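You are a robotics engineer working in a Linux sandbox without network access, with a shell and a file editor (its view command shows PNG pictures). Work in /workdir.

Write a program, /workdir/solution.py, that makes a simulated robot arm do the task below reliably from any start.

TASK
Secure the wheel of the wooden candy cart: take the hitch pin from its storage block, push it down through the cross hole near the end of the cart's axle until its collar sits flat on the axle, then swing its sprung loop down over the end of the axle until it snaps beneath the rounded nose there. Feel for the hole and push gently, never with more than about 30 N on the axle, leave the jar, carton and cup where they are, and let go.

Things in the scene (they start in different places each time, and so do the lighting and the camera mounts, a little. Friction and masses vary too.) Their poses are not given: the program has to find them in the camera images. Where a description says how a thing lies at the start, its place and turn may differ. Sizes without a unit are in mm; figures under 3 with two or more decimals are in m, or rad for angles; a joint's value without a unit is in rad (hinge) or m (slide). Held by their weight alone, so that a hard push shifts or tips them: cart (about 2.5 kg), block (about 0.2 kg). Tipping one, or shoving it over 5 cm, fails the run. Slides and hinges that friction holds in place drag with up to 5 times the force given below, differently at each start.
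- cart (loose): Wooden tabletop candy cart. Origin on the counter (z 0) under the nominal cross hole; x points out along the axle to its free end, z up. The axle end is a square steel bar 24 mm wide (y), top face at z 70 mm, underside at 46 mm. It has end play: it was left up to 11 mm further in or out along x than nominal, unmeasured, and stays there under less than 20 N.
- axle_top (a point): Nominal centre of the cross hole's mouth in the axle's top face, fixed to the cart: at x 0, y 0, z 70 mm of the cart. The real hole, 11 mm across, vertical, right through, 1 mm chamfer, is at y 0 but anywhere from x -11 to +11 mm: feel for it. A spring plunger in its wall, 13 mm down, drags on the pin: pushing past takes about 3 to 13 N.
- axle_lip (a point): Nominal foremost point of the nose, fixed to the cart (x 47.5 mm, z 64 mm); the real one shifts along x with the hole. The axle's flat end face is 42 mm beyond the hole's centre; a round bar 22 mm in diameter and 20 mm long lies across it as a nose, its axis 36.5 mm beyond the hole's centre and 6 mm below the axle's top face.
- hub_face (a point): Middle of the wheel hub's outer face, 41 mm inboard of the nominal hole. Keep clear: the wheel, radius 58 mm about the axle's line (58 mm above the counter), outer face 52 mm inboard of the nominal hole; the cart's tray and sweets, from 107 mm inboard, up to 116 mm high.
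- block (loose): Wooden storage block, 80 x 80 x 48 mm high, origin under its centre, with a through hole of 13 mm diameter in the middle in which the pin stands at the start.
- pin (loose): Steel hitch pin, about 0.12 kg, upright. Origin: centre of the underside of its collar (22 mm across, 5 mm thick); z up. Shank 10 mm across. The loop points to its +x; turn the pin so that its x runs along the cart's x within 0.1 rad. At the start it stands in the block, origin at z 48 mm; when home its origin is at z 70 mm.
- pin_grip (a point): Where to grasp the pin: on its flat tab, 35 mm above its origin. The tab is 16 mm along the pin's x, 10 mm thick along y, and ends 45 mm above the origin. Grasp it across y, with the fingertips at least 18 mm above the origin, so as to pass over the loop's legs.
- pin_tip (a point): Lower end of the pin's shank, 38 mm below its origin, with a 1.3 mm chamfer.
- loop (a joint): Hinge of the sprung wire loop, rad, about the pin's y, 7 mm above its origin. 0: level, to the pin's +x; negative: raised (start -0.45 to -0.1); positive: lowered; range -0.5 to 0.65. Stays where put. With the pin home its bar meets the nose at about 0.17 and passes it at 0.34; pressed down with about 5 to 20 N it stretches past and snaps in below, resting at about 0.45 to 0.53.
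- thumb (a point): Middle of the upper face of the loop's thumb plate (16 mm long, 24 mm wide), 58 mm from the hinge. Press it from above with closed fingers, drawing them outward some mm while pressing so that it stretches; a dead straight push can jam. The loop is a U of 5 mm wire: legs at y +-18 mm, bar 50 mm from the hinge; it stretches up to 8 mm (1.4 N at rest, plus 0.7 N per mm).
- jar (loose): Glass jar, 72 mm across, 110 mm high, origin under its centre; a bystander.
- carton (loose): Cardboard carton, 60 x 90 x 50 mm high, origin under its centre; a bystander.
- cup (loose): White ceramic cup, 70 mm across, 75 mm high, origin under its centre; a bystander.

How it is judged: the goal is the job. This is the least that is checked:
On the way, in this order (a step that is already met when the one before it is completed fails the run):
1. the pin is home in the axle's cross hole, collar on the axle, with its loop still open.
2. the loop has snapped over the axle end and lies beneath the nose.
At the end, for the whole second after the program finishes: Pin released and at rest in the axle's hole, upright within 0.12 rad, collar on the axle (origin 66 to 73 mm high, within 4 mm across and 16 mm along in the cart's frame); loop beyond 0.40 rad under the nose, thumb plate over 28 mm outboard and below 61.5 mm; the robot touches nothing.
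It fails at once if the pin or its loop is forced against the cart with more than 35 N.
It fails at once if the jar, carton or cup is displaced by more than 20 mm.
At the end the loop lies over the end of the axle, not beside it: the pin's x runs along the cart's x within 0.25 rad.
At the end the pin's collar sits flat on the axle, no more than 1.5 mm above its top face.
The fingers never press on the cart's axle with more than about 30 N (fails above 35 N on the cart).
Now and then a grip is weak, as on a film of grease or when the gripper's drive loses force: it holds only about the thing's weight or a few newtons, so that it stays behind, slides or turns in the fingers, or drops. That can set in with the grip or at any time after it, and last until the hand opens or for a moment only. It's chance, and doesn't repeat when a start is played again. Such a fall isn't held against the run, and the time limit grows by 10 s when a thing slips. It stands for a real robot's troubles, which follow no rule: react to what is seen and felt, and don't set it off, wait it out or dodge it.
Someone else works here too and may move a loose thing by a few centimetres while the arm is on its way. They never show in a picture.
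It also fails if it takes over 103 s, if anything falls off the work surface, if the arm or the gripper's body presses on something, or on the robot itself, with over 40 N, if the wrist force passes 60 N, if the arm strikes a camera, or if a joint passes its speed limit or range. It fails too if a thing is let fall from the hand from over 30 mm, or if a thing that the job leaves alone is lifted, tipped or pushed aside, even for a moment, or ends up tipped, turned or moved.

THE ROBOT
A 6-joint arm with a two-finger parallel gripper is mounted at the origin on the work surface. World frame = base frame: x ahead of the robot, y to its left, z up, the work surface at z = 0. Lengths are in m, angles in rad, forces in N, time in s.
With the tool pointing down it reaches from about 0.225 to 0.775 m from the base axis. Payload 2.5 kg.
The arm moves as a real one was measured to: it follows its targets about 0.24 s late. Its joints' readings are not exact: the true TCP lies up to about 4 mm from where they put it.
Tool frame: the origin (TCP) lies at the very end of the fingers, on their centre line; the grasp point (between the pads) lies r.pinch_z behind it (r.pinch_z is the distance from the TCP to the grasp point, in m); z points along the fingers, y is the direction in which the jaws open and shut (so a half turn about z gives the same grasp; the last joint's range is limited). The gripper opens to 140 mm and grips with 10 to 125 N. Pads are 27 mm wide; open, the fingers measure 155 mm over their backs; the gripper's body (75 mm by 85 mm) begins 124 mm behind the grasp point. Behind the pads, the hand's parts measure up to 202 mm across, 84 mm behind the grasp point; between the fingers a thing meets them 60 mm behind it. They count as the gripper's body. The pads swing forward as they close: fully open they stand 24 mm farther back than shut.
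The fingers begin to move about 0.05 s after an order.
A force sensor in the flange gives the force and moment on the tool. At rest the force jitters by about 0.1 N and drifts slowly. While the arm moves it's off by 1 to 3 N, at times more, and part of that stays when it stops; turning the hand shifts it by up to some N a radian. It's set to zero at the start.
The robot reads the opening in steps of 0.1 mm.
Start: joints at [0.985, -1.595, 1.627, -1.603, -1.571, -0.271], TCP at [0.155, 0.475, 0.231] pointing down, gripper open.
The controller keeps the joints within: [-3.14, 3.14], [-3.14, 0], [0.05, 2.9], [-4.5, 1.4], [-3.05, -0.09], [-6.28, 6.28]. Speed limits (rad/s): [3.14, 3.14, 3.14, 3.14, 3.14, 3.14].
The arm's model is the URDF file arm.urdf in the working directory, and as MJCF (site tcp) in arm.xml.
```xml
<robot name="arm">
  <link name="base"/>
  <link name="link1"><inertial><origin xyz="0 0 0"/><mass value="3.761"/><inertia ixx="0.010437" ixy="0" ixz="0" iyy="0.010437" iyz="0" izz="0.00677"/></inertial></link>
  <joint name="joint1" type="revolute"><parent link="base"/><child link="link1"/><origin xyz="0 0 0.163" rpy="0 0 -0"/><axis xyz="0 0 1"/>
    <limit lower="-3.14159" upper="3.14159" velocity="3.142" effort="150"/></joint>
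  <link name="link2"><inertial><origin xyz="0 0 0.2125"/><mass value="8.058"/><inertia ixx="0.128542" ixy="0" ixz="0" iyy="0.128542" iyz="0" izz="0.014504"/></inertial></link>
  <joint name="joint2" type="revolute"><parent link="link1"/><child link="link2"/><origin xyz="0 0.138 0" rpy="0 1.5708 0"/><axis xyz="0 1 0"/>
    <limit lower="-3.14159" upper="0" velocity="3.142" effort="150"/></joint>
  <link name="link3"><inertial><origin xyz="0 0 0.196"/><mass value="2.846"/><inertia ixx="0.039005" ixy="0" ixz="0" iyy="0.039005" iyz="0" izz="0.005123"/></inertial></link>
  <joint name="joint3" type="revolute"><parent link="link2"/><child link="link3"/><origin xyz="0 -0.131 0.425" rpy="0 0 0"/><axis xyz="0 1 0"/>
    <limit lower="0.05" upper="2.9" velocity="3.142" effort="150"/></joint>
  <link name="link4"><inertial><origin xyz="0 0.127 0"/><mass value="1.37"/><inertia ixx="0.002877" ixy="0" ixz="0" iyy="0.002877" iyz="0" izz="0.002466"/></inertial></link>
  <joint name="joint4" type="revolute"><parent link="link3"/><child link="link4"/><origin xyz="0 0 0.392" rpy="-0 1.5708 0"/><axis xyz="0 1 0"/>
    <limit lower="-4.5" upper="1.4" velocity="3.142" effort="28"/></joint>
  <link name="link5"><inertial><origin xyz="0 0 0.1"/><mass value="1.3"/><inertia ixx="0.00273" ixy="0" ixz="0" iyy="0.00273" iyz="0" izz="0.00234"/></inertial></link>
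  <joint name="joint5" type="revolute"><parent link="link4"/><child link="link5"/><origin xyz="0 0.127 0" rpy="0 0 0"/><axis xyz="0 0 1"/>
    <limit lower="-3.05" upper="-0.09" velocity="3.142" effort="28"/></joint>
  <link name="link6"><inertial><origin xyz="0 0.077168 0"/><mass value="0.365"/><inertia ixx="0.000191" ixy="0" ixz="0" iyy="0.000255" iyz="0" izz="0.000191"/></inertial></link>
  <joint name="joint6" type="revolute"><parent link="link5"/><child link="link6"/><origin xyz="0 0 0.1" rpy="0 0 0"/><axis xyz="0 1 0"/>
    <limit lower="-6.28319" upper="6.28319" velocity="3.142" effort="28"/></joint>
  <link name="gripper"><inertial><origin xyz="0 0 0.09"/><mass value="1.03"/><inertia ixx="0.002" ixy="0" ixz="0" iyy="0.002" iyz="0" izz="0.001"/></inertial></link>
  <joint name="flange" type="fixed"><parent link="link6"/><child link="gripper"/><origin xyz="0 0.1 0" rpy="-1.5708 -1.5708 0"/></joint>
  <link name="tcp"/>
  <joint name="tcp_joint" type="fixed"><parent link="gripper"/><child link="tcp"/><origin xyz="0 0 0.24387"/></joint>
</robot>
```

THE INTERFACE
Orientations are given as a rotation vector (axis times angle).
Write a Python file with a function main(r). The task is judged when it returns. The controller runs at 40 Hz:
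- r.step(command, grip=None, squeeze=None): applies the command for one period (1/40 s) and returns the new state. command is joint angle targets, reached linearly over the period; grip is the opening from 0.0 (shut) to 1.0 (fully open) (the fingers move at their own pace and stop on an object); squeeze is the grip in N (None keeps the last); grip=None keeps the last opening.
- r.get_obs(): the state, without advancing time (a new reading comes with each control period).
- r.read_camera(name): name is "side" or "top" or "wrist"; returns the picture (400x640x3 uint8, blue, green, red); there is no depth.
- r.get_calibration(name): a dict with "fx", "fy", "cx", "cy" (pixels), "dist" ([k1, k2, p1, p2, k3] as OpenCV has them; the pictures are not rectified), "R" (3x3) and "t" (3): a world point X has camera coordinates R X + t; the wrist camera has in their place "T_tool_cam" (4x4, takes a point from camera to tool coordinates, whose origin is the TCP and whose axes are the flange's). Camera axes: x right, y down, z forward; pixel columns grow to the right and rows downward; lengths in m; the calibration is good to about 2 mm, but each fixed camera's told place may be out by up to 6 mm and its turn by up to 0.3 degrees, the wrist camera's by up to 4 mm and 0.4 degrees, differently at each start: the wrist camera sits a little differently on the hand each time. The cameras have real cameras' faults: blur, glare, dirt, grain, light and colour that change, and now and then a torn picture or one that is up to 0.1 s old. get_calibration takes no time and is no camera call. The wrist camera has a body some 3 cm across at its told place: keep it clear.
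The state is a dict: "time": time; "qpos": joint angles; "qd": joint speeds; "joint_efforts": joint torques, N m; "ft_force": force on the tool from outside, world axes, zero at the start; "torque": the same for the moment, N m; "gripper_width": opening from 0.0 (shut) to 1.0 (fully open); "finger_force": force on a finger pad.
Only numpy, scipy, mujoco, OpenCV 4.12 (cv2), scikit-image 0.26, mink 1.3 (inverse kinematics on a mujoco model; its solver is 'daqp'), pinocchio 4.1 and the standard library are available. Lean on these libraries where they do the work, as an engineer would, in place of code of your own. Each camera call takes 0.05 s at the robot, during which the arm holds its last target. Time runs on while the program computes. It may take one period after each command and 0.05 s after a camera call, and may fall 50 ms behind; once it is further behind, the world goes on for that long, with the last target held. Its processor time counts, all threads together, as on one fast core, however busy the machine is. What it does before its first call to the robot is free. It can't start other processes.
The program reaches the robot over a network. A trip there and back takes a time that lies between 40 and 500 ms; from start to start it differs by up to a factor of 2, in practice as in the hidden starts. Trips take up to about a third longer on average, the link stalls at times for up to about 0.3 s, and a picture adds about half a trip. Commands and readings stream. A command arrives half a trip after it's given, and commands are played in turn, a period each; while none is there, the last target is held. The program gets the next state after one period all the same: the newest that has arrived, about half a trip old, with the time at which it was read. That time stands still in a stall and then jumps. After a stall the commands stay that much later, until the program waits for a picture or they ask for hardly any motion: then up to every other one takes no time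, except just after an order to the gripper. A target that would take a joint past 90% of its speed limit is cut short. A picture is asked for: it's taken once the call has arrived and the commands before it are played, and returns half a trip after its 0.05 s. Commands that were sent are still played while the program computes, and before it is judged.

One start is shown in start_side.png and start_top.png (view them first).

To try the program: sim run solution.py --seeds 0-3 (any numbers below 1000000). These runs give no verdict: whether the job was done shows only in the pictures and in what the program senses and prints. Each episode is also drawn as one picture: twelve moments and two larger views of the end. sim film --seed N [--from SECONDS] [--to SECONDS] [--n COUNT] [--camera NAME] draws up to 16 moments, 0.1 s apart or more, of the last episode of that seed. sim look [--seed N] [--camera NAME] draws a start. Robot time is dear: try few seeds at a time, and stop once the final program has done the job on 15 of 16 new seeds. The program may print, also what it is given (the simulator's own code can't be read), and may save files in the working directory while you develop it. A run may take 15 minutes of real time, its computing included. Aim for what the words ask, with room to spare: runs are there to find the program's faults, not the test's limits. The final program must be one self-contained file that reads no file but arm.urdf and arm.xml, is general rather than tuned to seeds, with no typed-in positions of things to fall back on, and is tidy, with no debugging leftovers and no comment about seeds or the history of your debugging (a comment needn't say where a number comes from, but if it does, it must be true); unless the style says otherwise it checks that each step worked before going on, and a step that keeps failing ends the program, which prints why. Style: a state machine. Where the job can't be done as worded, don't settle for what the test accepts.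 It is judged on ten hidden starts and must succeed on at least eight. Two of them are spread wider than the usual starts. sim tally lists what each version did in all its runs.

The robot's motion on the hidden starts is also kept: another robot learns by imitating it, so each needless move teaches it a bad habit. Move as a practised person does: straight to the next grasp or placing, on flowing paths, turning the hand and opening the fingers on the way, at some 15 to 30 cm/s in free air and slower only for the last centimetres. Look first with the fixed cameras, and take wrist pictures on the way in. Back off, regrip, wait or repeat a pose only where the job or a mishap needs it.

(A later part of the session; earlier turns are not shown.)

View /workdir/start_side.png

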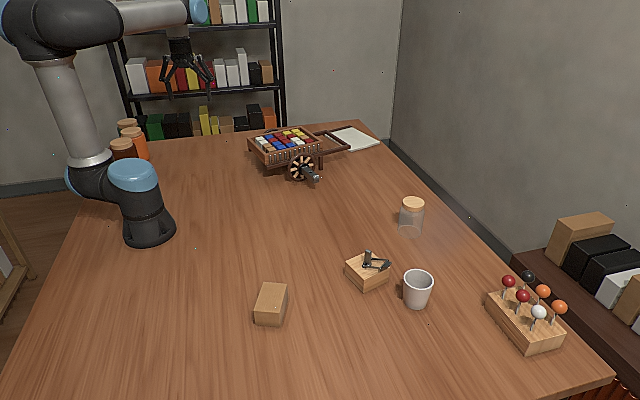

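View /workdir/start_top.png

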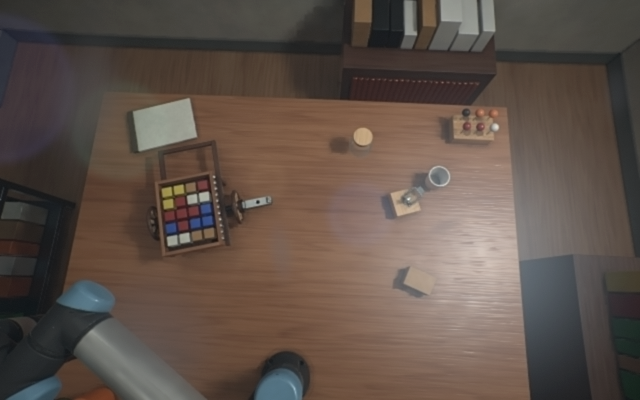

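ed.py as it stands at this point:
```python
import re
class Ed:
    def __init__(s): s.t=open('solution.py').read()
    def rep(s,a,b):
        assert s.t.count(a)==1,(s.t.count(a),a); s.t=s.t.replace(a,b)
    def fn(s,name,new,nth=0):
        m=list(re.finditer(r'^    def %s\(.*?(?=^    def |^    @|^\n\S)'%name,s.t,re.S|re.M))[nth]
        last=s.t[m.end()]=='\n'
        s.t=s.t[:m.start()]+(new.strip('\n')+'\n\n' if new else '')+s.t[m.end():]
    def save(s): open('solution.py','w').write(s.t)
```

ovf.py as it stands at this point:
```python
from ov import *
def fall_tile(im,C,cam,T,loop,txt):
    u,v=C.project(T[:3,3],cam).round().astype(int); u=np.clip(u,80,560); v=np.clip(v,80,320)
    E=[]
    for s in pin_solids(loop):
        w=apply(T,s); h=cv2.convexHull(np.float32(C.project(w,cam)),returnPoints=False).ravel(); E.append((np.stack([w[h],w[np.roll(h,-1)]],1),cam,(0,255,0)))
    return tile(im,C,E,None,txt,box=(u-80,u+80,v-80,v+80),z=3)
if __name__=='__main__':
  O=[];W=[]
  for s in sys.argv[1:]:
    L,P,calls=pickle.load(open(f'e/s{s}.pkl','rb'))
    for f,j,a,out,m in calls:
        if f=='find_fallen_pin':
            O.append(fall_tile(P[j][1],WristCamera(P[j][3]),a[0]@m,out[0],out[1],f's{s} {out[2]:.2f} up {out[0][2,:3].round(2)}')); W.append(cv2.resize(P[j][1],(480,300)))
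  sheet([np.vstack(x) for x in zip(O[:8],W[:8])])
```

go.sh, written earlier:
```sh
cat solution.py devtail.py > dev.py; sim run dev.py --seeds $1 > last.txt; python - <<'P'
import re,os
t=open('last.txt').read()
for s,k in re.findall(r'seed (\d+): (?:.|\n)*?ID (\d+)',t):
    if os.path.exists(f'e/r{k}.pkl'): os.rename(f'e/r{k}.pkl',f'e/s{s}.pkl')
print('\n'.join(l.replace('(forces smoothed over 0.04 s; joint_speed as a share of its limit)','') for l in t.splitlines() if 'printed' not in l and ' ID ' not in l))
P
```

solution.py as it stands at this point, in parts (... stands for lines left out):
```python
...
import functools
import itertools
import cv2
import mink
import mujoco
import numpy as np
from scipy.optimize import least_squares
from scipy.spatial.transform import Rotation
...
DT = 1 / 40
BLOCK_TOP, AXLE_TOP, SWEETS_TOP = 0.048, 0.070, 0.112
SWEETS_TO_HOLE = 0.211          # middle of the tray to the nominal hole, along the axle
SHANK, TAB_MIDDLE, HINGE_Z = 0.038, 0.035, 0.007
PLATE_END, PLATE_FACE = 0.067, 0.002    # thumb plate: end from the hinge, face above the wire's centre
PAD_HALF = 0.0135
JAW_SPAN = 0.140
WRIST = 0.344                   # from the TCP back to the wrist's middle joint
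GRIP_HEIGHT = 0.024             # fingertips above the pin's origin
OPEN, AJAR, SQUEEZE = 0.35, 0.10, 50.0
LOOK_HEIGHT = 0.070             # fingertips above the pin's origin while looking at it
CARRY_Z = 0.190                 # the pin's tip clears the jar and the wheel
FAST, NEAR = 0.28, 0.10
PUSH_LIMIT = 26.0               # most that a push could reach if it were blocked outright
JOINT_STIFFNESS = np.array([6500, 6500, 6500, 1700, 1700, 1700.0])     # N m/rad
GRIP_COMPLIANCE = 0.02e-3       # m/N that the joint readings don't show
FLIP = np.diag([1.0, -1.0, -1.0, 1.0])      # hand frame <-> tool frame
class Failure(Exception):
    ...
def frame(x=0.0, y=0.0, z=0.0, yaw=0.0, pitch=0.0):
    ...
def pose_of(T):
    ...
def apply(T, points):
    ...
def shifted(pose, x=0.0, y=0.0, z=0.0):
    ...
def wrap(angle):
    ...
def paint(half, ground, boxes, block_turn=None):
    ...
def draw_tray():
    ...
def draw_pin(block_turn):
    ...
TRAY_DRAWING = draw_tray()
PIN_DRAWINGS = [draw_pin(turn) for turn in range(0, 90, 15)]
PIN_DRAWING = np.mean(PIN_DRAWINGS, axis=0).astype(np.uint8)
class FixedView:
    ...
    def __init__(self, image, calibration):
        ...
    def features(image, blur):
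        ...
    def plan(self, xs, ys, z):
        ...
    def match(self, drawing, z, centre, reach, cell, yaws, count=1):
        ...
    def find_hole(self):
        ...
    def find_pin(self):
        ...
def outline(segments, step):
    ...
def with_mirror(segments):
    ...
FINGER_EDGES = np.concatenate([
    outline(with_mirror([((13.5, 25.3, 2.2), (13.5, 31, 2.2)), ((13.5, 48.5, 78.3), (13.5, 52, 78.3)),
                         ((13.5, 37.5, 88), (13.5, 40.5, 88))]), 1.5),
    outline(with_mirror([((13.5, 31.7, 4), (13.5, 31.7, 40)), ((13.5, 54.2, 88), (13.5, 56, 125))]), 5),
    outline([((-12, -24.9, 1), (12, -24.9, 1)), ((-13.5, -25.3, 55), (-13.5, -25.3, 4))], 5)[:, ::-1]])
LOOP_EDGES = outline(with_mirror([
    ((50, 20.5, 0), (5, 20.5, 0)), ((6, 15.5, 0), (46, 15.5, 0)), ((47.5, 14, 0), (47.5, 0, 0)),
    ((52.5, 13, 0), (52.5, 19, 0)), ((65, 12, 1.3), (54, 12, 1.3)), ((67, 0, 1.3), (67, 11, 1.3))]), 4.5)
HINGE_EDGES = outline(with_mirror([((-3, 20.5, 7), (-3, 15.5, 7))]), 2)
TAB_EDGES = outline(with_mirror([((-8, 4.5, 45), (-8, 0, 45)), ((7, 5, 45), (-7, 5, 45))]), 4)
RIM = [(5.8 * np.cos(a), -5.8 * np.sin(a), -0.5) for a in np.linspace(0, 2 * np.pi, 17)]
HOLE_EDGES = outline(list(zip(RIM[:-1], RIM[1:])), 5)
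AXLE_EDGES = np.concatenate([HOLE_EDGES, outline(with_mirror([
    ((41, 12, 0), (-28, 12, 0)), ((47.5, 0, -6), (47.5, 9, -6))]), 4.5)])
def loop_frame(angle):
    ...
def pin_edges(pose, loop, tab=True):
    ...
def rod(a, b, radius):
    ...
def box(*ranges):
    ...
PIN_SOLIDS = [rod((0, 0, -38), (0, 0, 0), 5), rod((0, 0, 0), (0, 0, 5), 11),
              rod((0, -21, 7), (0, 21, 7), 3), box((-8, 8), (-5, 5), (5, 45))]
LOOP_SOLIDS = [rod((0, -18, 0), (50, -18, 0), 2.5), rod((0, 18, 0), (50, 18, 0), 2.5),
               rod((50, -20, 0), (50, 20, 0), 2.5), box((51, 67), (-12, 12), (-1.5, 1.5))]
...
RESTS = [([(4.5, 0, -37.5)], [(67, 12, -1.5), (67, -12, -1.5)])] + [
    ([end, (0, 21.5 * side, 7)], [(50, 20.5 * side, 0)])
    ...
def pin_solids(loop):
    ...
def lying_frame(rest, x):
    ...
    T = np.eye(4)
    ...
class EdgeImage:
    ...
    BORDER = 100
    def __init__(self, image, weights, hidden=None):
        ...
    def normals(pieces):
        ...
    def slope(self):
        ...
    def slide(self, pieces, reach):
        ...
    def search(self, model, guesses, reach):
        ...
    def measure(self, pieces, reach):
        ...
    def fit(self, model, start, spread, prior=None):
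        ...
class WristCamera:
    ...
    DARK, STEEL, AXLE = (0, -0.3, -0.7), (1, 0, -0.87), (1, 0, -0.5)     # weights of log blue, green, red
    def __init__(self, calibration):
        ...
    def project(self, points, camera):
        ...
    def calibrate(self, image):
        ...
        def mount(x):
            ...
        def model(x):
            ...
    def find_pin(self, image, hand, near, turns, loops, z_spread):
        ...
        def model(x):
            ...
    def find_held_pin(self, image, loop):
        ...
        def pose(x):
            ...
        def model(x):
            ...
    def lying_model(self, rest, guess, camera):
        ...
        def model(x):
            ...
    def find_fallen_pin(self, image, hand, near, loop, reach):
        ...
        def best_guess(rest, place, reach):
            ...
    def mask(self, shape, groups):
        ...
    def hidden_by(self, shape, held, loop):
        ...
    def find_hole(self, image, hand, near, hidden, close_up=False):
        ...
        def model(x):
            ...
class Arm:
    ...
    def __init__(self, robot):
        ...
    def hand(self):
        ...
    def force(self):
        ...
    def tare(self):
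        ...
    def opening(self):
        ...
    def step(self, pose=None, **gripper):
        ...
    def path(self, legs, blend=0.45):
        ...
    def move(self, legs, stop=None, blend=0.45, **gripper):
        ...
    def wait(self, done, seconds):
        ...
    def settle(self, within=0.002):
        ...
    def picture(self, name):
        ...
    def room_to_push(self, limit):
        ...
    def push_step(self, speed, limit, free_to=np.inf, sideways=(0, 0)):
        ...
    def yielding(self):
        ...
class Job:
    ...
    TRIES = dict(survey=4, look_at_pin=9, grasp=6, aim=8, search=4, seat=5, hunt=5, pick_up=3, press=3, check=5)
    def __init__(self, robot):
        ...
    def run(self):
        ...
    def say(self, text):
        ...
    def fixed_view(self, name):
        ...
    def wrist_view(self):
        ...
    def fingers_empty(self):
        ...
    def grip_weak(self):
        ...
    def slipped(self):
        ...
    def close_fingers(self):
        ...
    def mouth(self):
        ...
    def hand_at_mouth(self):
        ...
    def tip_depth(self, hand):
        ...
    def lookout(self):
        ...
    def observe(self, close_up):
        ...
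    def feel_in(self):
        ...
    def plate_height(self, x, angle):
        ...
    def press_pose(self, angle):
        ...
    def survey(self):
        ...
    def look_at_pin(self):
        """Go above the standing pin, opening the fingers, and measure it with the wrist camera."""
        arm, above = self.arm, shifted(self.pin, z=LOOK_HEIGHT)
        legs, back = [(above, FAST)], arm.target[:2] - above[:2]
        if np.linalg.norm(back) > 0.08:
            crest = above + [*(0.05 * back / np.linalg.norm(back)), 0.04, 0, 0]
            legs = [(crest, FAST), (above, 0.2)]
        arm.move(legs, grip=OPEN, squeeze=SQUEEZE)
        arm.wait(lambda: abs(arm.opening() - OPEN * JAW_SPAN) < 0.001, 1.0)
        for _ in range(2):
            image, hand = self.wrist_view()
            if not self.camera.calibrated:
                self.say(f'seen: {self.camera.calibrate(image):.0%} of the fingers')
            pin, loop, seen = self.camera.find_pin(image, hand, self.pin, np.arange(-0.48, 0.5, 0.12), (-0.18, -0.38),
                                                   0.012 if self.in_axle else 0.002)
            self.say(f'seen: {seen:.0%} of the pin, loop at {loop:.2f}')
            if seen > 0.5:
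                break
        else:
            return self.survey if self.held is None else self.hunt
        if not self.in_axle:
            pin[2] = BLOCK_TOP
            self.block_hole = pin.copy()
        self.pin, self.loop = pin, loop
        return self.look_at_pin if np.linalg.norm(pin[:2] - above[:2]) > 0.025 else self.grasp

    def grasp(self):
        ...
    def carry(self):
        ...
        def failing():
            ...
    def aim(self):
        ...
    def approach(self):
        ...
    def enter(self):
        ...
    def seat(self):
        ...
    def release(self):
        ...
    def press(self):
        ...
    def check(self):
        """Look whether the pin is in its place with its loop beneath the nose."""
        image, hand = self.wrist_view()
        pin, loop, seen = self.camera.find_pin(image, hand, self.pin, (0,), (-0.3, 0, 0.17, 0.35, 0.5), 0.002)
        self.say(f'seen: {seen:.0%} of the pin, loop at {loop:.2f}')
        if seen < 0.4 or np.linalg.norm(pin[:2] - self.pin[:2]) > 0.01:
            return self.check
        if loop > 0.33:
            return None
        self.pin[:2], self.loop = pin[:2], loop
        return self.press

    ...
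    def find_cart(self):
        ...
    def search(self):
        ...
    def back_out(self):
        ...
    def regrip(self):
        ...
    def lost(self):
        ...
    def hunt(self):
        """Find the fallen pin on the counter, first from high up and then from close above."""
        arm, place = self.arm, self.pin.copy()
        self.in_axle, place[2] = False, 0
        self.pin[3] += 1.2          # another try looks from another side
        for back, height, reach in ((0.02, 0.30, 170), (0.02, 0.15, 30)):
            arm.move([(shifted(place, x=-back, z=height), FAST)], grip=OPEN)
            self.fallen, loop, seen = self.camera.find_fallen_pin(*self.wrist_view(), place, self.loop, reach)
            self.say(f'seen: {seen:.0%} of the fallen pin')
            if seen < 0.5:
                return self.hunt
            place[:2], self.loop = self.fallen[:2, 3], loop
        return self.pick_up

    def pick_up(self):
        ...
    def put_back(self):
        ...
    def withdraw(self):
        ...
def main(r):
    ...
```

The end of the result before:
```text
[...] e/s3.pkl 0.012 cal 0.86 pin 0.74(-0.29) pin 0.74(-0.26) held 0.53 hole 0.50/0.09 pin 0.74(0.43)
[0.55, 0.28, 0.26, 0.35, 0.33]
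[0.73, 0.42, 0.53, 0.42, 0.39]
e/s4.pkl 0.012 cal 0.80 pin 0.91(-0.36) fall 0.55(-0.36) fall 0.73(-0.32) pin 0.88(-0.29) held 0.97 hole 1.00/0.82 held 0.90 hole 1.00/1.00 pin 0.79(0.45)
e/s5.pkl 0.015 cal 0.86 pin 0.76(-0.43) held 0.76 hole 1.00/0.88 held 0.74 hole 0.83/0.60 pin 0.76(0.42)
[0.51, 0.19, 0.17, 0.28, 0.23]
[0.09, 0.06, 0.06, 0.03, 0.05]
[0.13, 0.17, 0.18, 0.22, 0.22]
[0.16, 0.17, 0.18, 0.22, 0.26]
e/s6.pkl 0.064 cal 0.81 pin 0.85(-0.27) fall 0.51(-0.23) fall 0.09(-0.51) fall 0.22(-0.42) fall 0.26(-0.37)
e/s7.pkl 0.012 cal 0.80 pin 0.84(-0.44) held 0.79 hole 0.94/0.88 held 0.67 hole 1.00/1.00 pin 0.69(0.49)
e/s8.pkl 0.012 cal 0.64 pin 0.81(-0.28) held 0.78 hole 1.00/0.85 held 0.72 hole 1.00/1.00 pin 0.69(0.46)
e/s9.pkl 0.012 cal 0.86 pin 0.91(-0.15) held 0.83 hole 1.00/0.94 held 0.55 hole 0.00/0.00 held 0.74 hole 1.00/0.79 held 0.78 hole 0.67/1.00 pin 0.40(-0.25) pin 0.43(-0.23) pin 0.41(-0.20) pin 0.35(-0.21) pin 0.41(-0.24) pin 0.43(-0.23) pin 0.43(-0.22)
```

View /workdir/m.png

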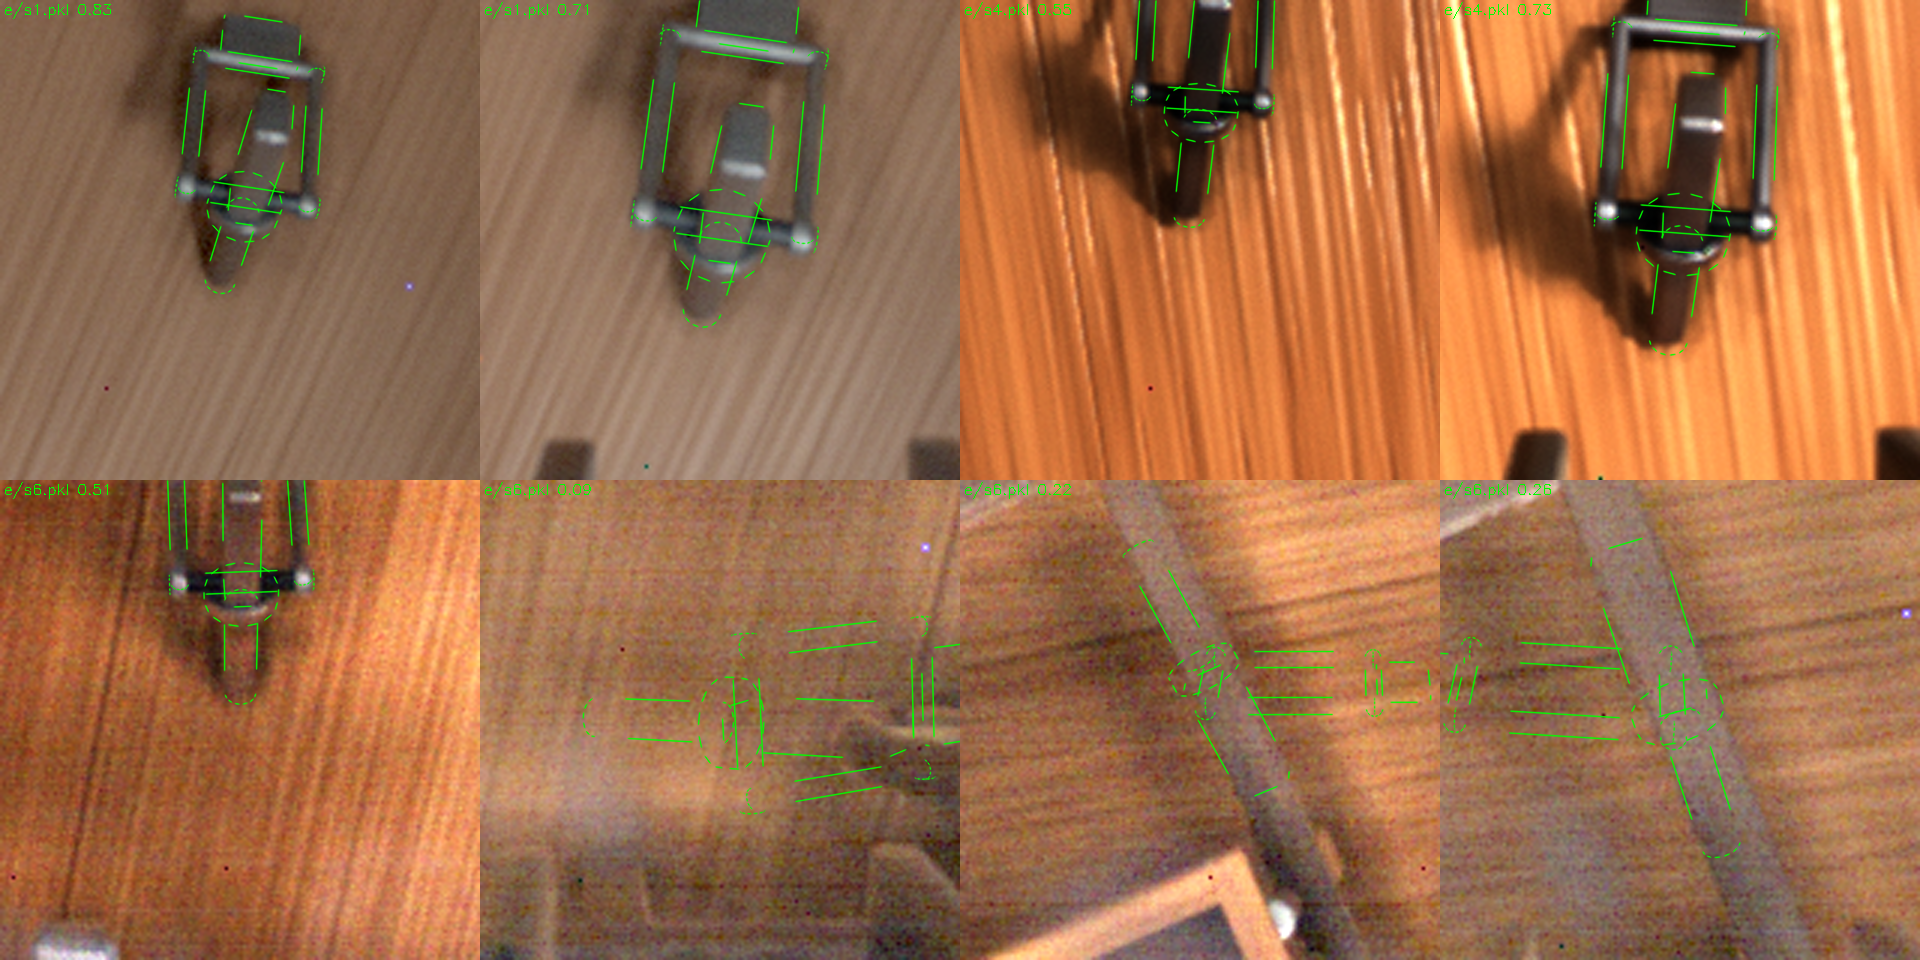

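```bash
cd /workdir; python - <<'E'
from ed import *
e=Ed()
e.rep("np.arange(-0.48, 0.5, 0.12), (-0.18, -0.38),","np.arange(-0.48, 0.5, 0.12), (-0.38, -0.18, 0.02),")
e.rep("if seen < 0.4 or np.linalg","if seen < 0.45 or np.linalg")
e.rep("            if seen < 0.5:\n                return self.hunt","            if seen < 0.45:\n                return self.hunt")
e.save()
E
cat > extra_drop2.py <<'E'

_carry=Job.carry
def carry(self):
    if hasattr(self,'dropped'): return _carry(self)
    self.dropped=True
    a=self.arm; st=a.step; n=[0]; s=a.target; sg=1 if s[0]<.5 else -1
    a.move([(shifted(s,z=.118),.2),(shifted(s,z=.118,x=-.1,y=-.06*sg),.2)])
    def step(pose=None,**g):
        n[0]+=1
        if n[0]==20: g['grip']=.13
        if n[0]==26: g['grip']=0.
        st(pose,**g)
    a.step=step
    a.move([(shifted(s,z=.118,x=-.1,y=.13*sg),.22)],stop=self.fingers_empty); a.wait(self.fingers_empty,1)
    return self.lost
Job.carry=carry
E
bash go.sh 1,6 extra_drop.py; bash go.sh 3,5,7 extra_drop2.py; python ovf.py 3 5 7 6
```

View /workdir/m.png

```text
seed 1: ran (50.38 s, 1.4 s of it while the program computed)
  peaks : {'wrist_N': 22.36, 'joint_speed': 0.48}
      0.1 s  survey: cart match 0.75, pin match 0.68
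      4.0 s  seen: 81% of the fingers
      4.0 s  seen: 91% of the pin, loop at -0.13
      5.3 s  fingers closed to 7.3 mm
      6.9 s  the pin has left the fingers
    [0.97, 0.41, 0.38, 0.45, 0.43]
      8.5 s  seen: 97% of the fallen pin
    [0.83, 0.37, 0.35, 0.34, 0.29]
     10.8 s  seen: 83% of the fallen pin
     16.7 s  fingers closed to 7.0 mm
     23.6 s  the tip is blocked at a depth of -1.1 mm; searching
     29.4 s  seated: drag 1 N, then 9 N at +0.7 mm
     33.6 s  seen: 88% of the pin, loop at -0.02
     34.9 s  fingers closed to 7.3 mm
     37.9 s  seen: 93% of the pin, 100% of the rim, 88% of the bar
     39.5 s  seen: 71% of the pin, 88% of the rim, 100% of the bar
     43.9 s  seated: drag 5 N, then 13 N at +0.6 mm
     47.4 s  pressed with up to 3 N
     49.0 s  seen: 74% of the pin, loop at 0.42
    done: the pin is home and its loop is shut
seed 6: ran (54.81 s, 1.38 s of it while the program computed)
  peaks : {'wrist_N': 22.19, 'joint_speed': 0.47}
      0.2 s  survey: cart match 0.73, pin match 0.57
      4.5 s  seen: 81% of the fingers
      4.5 s  seen: 85% of the pin, loop at -0.27
      5.8 s  fingers closed to 7.3 mm
      7.7 s  the pin has left the fingers
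    [0.85, 0.41, 0.43, 0.35, 0.33]
      9.3 s  seen: 85% of the fallen pin
    [0.74, 0.36, 0.27, 0.38, 0.09]
     11.6 s  seen: 74% of the fallen pin
     17.9 s  fingers closed to 7.0 mm
     25.0 s  the tip is blocked at a depth of -2.5 mm; searching
     32.8 s  seated: drag 1 N, then 9 N at +0.1 mm
     37.1 s  seen: 79% of the pin, loop at -0.23
     38.4 s  fingers closed to 7.3 mm
     41.3 s  seen: 79% of the pin, 100% of the rim, 79% of the bar
     42.7 s  seen: 72% of the pin, 100% of the rim, 80% of the bar
     47.7 s  seated: drag 5 N, then 13 N at +0.1 mm
     51.5 s  pressed with up to 2 N
     53.4 s  seen: 68% of the pin, loop at 0.43
    done: the pin is home and its loop is shut
seed 1 drawn, picture: /workdir/pics/film_48_1.png
seed 6 drawn, picture: /workdir/pics/film_48_6.png
2 run
seed 3: stopped at 27.41 s: the arm or the gripper's body pressed on something with over 40 N (27.41 s, 4.33 s of it while the program computed)
  peaks : {'wrist_N': 8.83, 'joint_speed': 0.57}; upsets: ['cart was moved 25 mm at 2.1 s']
      0.2 s  survey: cart match 0.63, pin match 0.64
      4.5 s  seen: 88% of the fingers
      4.5 s  seen: 74% of the pin, loop at -0.30
      5.9 s  fingers closed to 7.3 mm
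      8.4 s  the pin has left the fingers
    [0.27, 0.3, 0.2, 0.32, 0.37]
     10.1 s  seen: 37% of the fallen pin
    [0.36, 0.43, 0.49, 0.43, 0.5]
     12.6 s  seen: 50% of the fallen pin
    [0.36, 0.39, 0.36, 0.35, 0.43]
     14.9 s  seen: 43% of the fallen pin
    [0.47, 0.32, 0.29, 0.38, 0.39]
     17.4 s  seen: 47% of the fallen pin
    [0.17, 0.13, 0.18, 0.14, 0.12]
     20.1 s  seen: 18% of the fallen pin
    [0.33, 0.37, 0.29, 0.56, 0.38]
     22.6 s  seen: 56% of the fallen pin
    [0.29, 0.26, 0.31, 0.51, 0.37]
     25.0 s  seen: 51% of the fallen pin
seed 5: ran (26.78 s, 4.52 s of it while the program computed)
  peaks : {'wrist_N': 5.88, 'joint_speed': 0.43}
      0.1 s  survey: cart match 0.72, pin match 0.64
      4.8 s  seen: 90% of the fingers
      4.8 s  seen: 75% of the pin, loop at -0.42
      6.2 s  fingers closed to 7.3 mm
      8.8 s  the pin has left the fingers
    [0.37, 0.37, 0.33, 0.4, 0.49]
     10.6 s  seen: 49% of the fallen pin
    [0.32, 0.39, 0.18, 0.34, 0.18]
     12.9 s  seen: 39% of the fallen pin
    [0.39, 0.38, 0.29, 0.37, 0.46]
     15.3 s  seen: 46% of the fallen pin
    [0.36, 0.35, 0.3, 0.37, 0.33]
     17.6 s  seen: 37% of the fallen pin
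    [0.39, 0.36, 0.44, 0.4, 0.43]
     20.0 s  seen: 44% of the fallen pin
    [0.36, 0.33, 0.25, 0.44, 0.42]
     22.4 s  seen: 44% of the fallen pin
    [0.38, 0.37, 0.33, 0.42, 0.38]
     24.7 s  seen: 42% of the fallen pin
    stopped: "hunt" did not work in 5 tries
seed 7: ran (40.25 s, 1.37 s of it while the program computed)
  peaks : {'wrist_N': 18.85, 'joint_speed': 0.89}
      0.2 s  survey: cart match 0.66, pin match 0.57
      4.3 s  seen: 80% of the fingers
      4.3 s  seen: 81% of the pin, loop at -0.44
      5.6 s  fingers closed to 7.3 mm
      8.1 s  the pin has left the fingers
    [0.37, 0.51, 0.52, 0.46, 0.44]
      9.7 s  seen: 52% of the fallen pin
    [0.3, 0.52, 0.48, 0.44, 0.31]
     12.0 s  seen: 52% of the fallen pin
     17.4 s  fingers closed to 6.7 mm
     27.1 s  the tip is blocked at a depth of 3.2 mm; searching
    stopped: the fallen pin will not go back into its block
seed 3 drawn, picture: /workdir/pics/film_51_3.png
seed 5 drawn, picture: /workdir/pics/film_51_5.png
seed 7 drawn, picture: /workdir/pics/film_51_7.png
3 run
```

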